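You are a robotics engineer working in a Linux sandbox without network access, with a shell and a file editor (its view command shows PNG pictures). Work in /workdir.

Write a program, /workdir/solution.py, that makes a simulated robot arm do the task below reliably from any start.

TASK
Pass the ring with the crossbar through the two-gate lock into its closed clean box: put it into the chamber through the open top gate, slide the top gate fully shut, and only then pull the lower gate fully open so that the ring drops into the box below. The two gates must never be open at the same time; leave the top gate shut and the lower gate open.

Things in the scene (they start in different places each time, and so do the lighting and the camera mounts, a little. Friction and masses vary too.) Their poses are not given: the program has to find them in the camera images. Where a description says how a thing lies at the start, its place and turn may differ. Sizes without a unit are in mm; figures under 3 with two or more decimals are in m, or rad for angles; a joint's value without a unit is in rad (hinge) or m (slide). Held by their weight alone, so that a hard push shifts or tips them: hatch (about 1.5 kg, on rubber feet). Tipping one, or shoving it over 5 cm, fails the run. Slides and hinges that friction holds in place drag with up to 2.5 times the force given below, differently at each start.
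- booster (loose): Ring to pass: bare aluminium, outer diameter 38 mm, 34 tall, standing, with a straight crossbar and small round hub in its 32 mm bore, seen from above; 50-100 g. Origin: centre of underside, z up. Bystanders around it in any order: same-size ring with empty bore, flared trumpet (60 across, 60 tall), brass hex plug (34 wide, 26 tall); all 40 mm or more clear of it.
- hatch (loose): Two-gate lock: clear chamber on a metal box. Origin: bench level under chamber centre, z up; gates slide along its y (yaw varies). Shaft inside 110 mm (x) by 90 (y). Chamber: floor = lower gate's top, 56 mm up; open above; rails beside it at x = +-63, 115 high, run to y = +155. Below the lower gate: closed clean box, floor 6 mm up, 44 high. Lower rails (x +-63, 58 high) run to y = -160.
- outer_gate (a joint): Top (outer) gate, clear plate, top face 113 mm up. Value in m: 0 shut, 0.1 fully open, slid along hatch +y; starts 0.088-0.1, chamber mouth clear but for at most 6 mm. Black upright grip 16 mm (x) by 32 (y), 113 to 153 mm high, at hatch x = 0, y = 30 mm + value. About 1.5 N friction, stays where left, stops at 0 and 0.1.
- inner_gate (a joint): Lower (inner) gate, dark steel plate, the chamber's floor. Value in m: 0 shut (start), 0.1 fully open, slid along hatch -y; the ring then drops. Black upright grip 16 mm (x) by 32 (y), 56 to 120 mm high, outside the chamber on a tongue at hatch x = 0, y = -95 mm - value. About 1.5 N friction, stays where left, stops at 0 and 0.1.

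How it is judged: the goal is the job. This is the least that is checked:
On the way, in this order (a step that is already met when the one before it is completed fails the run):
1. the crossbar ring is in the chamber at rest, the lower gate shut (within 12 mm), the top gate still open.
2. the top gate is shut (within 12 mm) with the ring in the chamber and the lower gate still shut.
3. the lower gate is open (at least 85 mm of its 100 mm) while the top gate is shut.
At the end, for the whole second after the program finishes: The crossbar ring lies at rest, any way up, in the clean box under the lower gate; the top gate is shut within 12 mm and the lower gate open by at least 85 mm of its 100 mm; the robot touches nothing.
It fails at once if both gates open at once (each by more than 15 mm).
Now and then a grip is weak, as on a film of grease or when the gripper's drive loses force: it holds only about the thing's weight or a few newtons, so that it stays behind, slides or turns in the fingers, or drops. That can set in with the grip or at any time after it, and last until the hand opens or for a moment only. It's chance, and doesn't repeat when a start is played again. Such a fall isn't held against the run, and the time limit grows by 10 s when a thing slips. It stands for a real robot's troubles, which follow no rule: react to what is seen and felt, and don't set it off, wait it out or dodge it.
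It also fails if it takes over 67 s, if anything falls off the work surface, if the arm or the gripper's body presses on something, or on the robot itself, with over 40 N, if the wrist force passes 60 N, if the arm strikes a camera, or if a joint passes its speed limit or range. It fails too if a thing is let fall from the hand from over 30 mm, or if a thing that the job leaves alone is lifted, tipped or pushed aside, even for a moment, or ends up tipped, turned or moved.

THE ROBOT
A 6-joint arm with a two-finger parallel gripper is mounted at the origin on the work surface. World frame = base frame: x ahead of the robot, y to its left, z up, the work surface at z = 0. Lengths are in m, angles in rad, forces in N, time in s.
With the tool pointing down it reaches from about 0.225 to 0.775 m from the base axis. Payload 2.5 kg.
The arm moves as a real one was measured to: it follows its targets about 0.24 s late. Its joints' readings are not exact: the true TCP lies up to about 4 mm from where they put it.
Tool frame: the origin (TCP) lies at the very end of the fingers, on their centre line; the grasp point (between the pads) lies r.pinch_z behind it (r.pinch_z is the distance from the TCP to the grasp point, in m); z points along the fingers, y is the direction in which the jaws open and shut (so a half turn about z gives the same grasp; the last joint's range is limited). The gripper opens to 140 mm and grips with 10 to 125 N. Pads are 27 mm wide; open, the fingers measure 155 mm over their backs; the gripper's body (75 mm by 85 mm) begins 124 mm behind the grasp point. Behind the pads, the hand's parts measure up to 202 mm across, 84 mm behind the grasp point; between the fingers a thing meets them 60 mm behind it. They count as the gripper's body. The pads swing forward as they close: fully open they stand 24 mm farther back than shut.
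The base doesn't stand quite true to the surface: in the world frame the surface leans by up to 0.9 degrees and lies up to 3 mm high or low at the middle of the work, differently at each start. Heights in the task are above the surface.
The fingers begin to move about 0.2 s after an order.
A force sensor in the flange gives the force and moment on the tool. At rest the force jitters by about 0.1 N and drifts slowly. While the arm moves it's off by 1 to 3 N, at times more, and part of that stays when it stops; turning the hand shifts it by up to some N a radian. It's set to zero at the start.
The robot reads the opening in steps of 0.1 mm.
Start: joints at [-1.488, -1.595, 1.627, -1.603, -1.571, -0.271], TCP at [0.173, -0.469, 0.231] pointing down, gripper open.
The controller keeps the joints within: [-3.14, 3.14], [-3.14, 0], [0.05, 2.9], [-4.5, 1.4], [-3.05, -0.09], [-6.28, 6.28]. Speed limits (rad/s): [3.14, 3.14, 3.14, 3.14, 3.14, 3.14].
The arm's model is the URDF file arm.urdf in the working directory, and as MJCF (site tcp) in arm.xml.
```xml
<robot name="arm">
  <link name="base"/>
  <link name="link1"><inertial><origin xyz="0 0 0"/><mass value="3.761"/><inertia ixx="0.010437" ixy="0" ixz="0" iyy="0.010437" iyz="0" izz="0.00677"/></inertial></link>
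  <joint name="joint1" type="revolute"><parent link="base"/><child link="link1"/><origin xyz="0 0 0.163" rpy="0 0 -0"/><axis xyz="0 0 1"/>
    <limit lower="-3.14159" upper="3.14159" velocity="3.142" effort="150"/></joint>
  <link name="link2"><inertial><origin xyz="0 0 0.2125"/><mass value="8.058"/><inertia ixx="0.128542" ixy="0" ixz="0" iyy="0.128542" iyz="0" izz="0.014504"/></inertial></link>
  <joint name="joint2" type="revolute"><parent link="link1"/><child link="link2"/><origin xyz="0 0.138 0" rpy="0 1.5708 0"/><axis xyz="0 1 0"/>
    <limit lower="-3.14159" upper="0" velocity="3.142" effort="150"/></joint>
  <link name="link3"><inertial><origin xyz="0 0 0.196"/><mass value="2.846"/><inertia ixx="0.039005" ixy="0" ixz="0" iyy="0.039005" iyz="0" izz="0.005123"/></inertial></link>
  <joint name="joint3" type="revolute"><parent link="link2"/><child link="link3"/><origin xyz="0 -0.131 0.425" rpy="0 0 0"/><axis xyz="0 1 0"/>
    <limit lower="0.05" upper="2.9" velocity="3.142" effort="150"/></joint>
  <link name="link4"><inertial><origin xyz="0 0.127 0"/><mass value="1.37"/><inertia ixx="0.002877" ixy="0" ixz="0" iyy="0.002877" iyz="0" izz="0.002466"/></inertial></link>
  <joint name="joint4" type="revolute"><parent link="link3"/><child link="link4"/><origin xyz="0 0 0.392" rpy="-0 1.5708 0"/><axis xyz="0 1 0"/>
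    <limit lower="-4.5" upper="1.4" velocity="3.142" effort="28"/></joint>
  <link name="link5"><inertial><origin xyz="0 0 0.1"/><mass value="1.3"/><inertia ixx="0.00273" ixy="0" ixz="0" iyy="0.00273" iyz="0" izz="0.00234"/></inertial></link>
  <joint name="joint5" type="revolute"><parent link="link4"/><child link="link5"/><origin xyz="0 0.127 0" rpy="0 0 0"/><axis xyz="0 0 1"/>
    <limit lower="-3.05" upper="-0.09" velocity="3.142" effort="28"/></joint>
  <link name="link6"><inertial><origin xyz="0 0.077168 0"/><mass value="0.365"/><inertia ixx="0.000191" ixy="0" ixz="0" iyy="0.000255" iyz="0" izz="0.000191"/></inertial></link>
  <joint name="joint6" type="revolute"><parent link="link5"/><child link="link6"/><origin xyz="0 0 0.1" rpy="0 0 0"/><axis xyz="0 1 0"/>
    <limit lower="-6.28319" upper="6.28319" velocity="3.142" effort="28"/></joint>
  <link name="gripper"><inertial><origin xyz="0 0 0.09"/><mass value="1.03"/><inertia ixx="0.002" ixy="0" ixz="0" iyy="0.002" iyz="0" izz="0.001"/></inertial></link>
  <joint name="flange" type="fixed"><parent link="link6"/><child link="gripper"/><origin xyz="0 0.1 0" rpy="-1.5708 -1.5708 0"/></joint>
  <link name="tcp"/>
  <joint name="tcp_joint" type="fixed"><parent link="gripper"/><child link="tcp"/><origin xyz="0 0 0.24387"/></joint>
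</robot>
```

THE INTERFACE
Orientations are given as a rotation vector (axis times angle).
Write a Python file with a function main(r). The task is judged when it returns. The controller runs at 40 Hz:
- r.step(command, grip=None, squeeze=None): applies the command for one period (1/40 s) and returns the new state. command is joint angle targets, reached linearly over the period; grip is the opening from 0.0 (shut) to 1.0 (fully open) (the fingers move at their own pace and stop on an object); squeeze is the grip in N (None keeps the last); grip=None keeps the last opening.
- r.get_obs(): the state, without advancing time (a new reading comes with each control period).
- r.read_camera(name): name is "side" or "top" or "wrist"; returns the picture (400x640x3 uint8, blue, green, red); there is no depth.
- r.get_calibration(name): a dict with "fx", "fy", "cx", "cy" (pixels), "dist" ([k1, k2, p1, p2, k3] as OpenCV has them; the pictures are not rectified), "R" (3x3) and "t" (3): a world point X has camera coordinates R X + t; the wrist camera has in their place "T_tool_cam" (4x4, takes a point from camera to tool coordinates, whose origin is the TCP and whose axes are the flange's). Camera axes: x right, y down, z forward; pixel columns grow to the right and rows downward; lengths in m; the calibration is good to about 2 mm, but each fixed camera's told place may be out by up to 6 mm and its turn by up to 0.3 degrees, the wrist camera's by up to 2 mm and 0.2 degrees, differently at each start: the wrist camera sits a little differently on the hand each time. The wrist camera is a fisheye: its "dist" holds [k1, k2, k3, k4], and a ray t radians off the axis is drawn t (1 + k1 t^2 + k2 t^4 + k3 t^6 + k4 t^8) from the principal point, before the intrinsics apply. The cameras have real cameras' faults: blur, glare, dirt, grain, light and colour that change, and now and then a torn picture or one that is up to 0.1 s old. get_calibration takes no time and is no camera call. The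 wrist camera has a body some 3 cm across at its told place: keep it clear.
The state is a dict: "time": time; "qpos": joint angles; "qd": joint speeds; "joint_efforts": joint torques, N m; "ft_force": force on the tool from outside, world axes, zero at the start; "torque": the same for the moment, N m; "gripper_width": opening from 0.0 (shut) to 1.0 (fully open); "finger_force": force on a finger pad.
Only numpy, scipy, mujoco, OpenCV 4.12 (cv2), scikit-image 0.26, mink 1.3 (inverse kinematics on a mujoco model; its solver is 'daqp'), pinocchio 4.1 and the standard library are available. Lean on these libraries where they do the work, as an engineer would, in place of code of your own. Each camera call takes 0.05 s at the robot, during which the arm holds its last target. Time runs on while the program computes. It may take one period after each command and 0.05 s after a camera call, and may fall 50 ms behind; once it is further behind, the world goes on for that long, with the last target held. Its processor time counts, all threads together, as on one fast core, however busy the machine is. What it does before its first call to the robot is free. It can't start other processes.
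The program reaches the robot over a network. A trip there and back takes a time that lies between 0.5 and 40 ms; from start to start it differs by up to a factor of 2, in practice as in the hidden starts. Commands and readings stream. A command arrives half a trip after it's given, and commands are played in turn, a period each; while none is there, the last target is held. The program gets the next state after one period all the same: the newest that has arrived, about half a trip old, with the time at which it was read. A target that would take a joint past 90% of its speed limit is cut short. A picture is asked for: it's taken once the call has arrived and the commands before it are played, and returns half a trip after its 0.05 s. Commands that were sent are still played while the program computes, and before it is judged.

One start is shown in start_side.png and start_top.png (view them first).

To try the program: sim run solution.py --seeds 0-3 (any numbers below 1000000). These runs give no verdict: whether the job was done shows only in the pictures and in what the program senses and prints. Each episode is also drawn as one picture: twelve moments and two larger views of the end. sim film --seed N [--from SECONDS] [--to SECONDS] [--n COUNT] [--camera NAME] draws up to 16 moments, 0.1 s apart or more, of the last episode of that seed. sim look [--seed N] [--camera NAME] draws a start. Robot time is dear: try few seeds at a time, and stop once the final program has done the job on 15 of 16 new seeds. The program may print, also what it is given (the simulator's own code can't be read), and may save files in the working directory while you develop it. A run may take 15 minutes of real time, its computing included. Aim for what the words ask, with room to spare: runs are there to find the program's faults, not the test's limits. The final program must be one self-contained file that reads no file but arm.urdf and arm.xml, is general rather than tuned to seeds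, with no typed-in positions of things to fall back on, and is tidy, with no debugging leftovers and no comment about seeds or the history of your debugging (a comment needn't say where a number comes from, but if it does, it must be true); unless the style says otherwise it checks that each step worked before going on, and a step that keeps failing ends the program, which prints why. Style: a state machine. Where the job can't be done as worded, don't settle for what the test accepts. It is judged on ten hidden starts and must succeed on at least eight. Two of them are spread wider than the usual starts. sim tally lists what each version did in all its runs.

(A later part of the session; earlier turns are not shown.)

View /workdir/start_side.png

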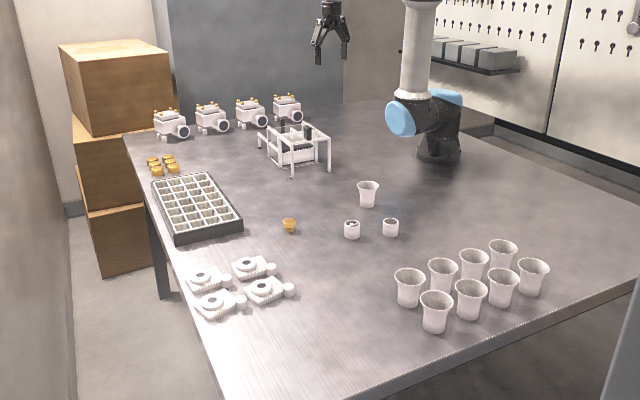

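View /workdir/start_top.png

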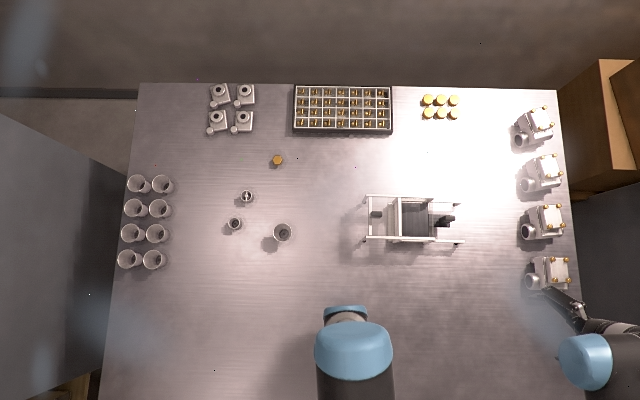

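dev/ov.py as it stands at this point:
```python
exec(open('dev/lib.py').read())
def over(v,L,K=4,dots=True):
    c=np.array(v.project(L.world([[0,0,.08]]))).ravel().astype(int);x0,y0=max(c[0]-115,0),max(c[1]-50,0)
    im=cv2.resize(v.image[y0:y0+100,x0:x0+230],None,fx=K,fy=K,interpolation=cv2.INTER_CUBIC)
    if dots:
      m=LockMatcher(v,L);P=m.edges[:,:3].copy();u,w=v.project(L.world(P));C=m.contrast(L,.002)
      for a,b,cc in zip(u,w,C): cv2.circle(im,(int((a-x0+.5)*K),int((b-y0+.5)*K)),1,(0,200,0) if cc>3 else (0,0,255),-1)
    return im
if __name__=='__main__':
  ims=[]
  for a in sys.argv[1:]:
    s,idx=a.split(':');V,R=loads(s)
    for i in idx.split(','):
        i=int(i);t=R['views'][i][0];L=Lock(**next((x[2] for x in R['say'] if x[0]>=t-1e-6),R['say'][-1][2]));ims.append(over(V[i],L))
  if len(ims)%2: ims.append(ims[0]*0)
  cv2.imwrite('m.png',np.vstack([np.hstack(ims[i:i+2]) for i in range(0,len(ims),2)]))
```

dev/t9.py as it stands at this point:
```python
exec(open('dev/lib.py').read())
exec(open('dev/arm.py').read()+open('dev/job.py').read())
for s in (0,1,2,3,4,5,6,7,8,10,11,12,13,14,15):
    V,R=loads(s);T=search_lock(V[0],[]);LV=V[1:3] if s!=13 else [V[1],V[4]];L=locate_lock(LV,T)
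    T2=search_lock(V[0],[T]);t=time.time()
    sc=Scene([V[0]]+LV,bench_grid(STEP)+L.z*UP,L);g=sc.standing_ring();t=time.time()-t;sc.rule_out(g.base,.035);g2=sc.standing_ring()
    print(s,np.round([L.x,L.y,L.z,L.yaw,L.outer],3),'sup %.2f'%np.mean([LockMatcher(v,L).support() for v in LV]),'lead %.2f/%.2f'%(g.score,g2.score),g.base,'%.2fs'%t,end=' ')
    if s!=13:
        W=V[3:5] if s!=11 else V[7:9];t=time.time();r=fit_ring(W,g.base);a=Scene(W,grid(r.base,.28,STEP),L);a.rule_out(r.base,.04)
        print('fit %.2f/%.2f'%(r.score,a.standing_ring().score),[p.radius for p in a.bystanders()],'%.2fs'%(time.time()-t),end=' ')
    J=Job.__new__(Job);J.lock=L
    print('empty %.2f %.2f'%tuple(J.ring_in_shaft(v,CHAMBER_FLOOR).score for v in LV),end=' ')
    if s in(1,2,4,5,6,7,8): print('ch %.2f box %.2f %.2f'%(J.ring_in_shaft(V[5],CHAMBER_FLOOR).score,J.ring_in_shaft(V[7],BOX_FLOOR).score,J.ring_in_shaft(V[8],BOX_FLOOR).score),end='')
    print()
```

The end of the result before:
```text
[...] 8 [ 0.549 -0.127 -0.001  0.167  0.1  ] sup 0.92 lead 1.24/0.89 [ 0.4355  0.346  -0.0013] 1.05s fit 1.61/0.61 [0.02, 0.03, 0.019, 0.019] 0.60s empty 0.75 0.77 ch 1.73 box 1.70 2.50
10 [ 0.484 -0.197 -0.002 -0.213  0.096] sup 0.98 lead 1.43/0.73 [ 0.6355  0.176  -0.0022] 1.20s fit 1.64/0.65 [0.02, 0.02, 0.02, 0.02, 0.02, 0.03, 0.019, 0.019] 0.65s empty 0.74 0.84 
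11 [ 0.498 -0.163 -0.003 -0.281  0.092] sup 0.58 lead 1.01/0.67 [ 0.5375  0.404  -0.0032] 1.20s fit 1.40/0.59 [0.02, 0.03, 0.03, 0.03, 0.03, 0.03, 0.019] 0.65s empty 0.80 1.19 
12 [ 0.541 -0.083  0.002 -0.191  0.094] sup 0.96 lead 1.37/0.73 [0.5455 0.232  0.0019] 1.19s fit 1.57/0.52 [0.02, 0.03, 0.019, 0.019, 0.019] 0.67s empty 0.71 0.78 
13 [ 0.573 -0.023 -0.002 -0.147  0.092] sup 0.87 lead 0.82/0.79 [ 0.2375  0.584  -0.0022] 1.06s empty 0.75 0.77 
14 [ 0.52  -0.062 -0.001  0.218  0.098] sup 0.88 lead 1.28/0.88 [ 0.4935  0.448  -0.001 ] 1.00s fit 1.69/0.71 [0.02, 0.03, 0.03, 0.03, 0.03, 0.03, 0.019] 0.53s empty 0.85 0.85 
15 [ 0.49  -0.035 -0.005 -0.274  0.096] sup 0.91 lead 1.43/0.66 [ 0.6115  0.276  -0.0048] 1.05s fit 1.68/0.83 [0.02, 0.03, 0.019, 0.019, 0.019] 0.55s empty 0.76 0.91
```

```bash
cd /workdir; cat > dev/t10.py <<'E'
exec(open('dev/lib.py').read())
exec(open('dev/arm.py').read()+open('dev/job.py').read())
sys.argv=['x'];exec(open('dev/ov.py').read().split("if __name__")[0].split('\n',1)[1])
ims=[]
for s in (0,1,2,3,5,7,10,11,14):
    V,R=loads(s);LV=V[1:3];L=locate_lock(LV,search_lock(V[0],[]));W=V[3:5] if s!=11 else V[7:9]
    ring=[x for x in R['say'] if x[1].startswith('ring ')][0][3]
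    a=Scene(W,grid(np.r_[ring[:2],L.z],.28,STEP),L);a.rule_out(ring,.04);o=[]
    for nm,sc,rad in(('P',a.mean(plug_score),.02),('T',a.mean(rim_score,.03,.06),.03),('R',a.mean(rim_score,.019,.034),.019)):
        while (f:=a.best(sc)).score>.4: o.append(f'{nm}{f.score:.2f}@{f.base[0]:.2f},{f.base[1]:.2f}');a.rule_out(f.base,rad+.02)
    print(s,*o)
    J=Job.__new__(Job);J.lock=L
    if s in(5,11):
        ims+=[over(v,L) for v in LV]
        for v in LV: r=J.ring_in_shaft(v,CHAMBER_FLOOR);print('   ',r.score,L.local(r.base),r.heading)
V,R=loads(13);LV=[V[1],V[4]];L=locate_lock(LV,search_lock(V[0],[]));sc=Scene([V[0]]+LV,grid(L.world((0,.136,0)),.1,STEP),L)
for v,w in zip(sc.views,sc.weights):
    S=ring_score(v,sc.points);c=argmax(S);print(S[c],w[c],isolation(v,sc.points)[c],L.local(sc.points[c]),[x[c] for x in sc.weights])
cv2.imwrite('m.png',np.vstack([np.hstack(ims[i:i+2]) for i in (0,2)]))
E
python dev/t10.py
```

View /workdir/m.png

```text
0 P0.65@0.47,0.22 T0.52@0.31,0.61 T0.47@0.39,0.60 T0.44@0.48,0.60 R0.67@0.62,0.32 R0.54@0.58,0.24
1 P1.30@0.45,0.37 T0.62@0.60,0.35 R0.76@0.46,0.21 R0.49@0.78,0.08 R0.42@0.32,0.59
2 P0.94@0.60,0.23 P0.41@0.78,0.03 P0.41@0.78,-0.02 T0.81@0.63,0.33 R0.72@0.47,0.34 R0.44@0.75,-0.13 R0.42@0.75,0.06 R0.41@0.75,-0.08
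Traceback (most recent call last):
  File "/workdir/dev/t10.py", line 8, in <module>
    a=Scene(W,grid(np.r_[ring[:2],L.z],.28,STEP),L);a.rule_out(ring,.04);o=[]
                         ~~~~^^^^
TypeError: 'NoneType' object is not subscriptable
```

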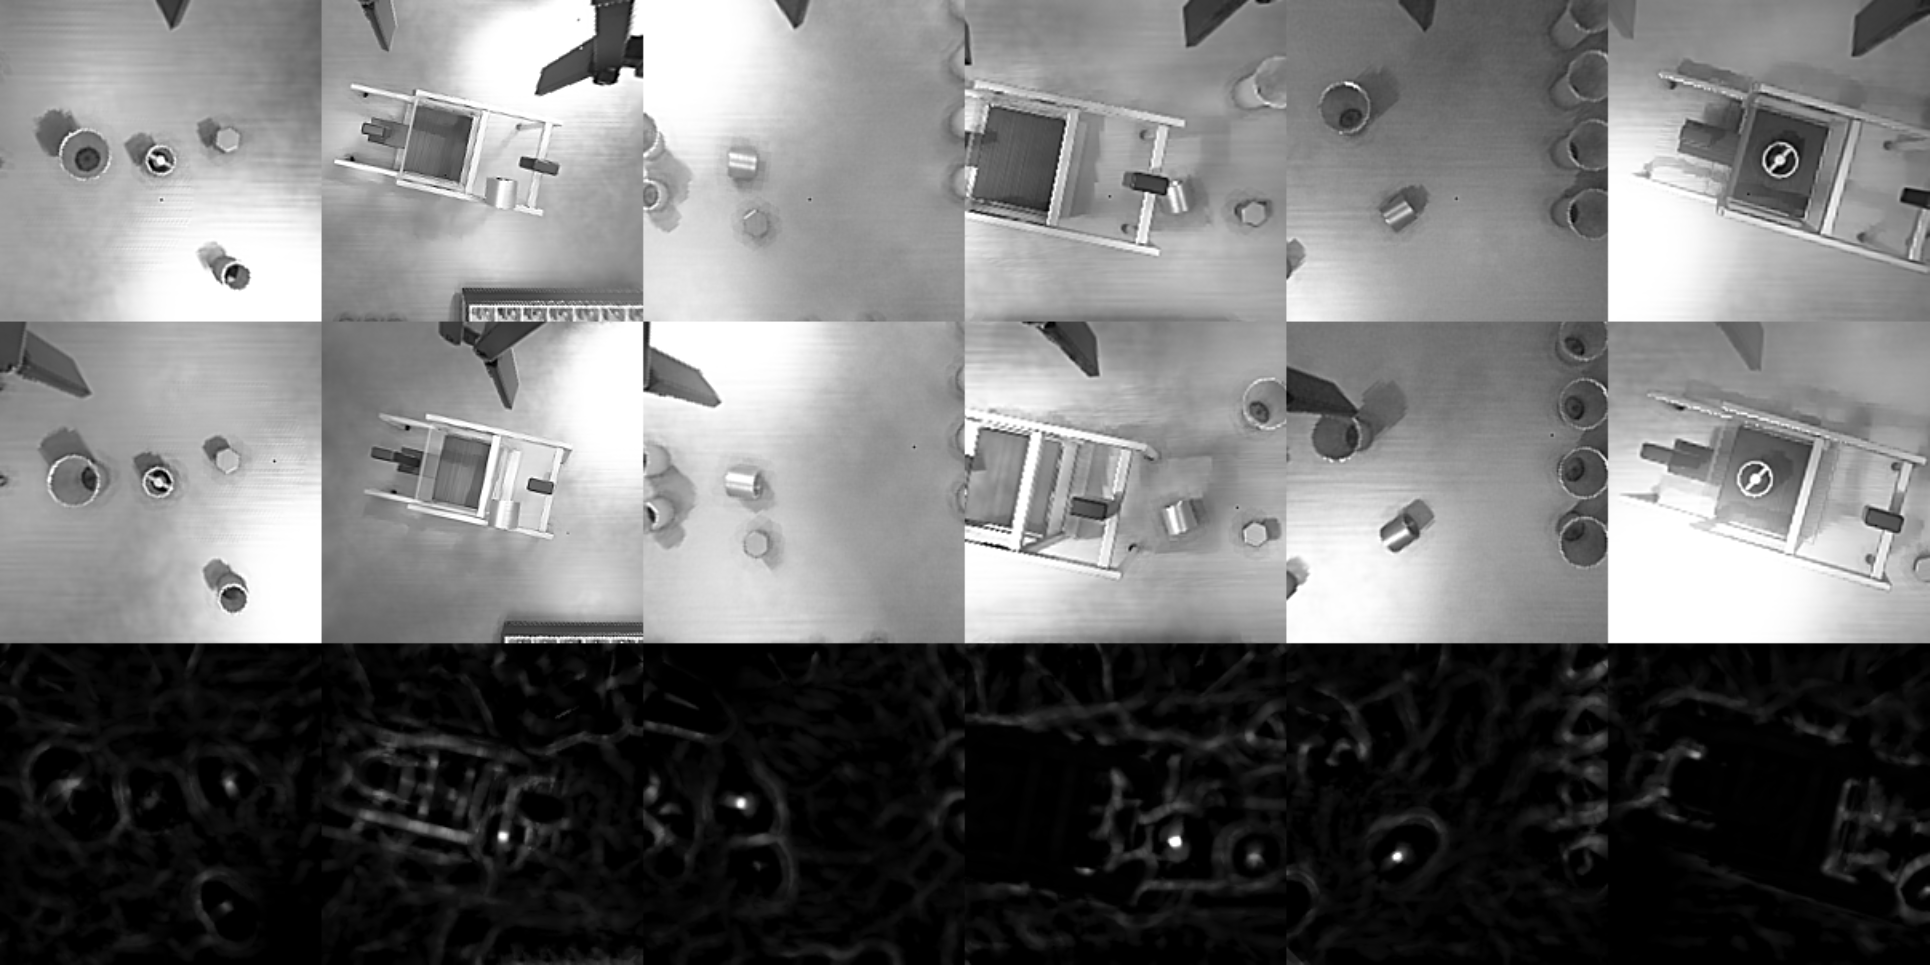

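```bash
cd /workdir; sed -i "s/ring=\[x for x in R\['say'\] if x\[1\].startswith('ring ')\]\[0\]\[3\]/ring=R['say'][-1][3]/" dev/t10.py; python dev/t10.py && echo ok
```

```text
0 P0.66@0.47,0.22 T0.56@0.31,0.60 T0.45@0.47,0.60 T0.45@0.39,0.60 R0.67@0.62,0.32 R0.53@0.58,0.24
1 P1.30@0.45,0.37 T0.62@0.60,0.35 R0.76@0.46,0.21 R0.49@0.78,0.08 R0.42@0.32,0.59
2 P0.94@0.60,0.23 P0.41@0.78,0.03 P0.41@0.78,-0.02 T0.81@0.63,0.33 R0.72@0.47,0.34 R0.44@0.75,-0.13 R0.42@0.75,0.06 R0.41@0.75,-0.08
3 P1.52@0.46,0.35 T0.72@0.49,0.17 T0.44@0.52,0.54 T0.40@0.61,0.34 R0.45@0.45,0.54 R0.41@0.29,0.54
5 P1.29@0.49,0.23 T0.68@0.62,0.28 T0.53@0.40,0.60 T0.50@0.32,0.61 T0.48@0.48,0.61 T0.41@0.20,0.62 R0.72@0.58,0.21 R0.53@0.45,0.06 R0.45@0.51,0.56
    1.3335057497024536 [-0.0227  0.0192  0.056 ] 1.5707963267948966
    0.7952950124082895 [-0.0391  0.021   0.056 ] None
7 P1.66@0.44,0.35 T0.72@0.63,0.32 R0.76@0.56,0.23
10 P1.31@0.45,0.24 P0.42@0.78,0.08 P0.42@0.78,-0.06 T0.84@0.44,0.33 R0.76@0.61,0.30 R0.51@0.78,0.03 R0.49@0.64,-0.10 R0.48@0.78,-0.01
11 P1.37@0.61,0.32 T0.81@0.51,0.18 T0.53@0.32,0.60 T0.44@0.32,0.67 R0.75@0.58,0.18 R0.40@0.48,0.60
    0.7959355115890503 [-0.0352  0.0211  0.056 ] None
    1.1890966892242432 [0.0211 0.0207 0.056 ] 1.0471975511965976
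14 P1.06@0.48,0.20 T0.67@0.44,0.31 T0.66@0.48,0.60 T0.48@0.40,0.60 R0.87@0.63,0.21 R0.44@0.75,0.17
0.9451799 0.02 0.6753992 [0.0096 0.0707 0.    ] [np.float32(0.02), np.float32(0.02), np.float32(0.02)]
1.531844 0.80899584 0.7697958 [-0.002   0.1357  0.    ] [np.float32(0.02), np.float32(0.80899584), np.float32(0.02)]
1.1863548 0.02 0.64246464 [-0.0896  0.0581  0.    ] [np.float32(1.0), np.float32(0.02), np.float32(0.02)]
ok
```

View /workdir/m.png

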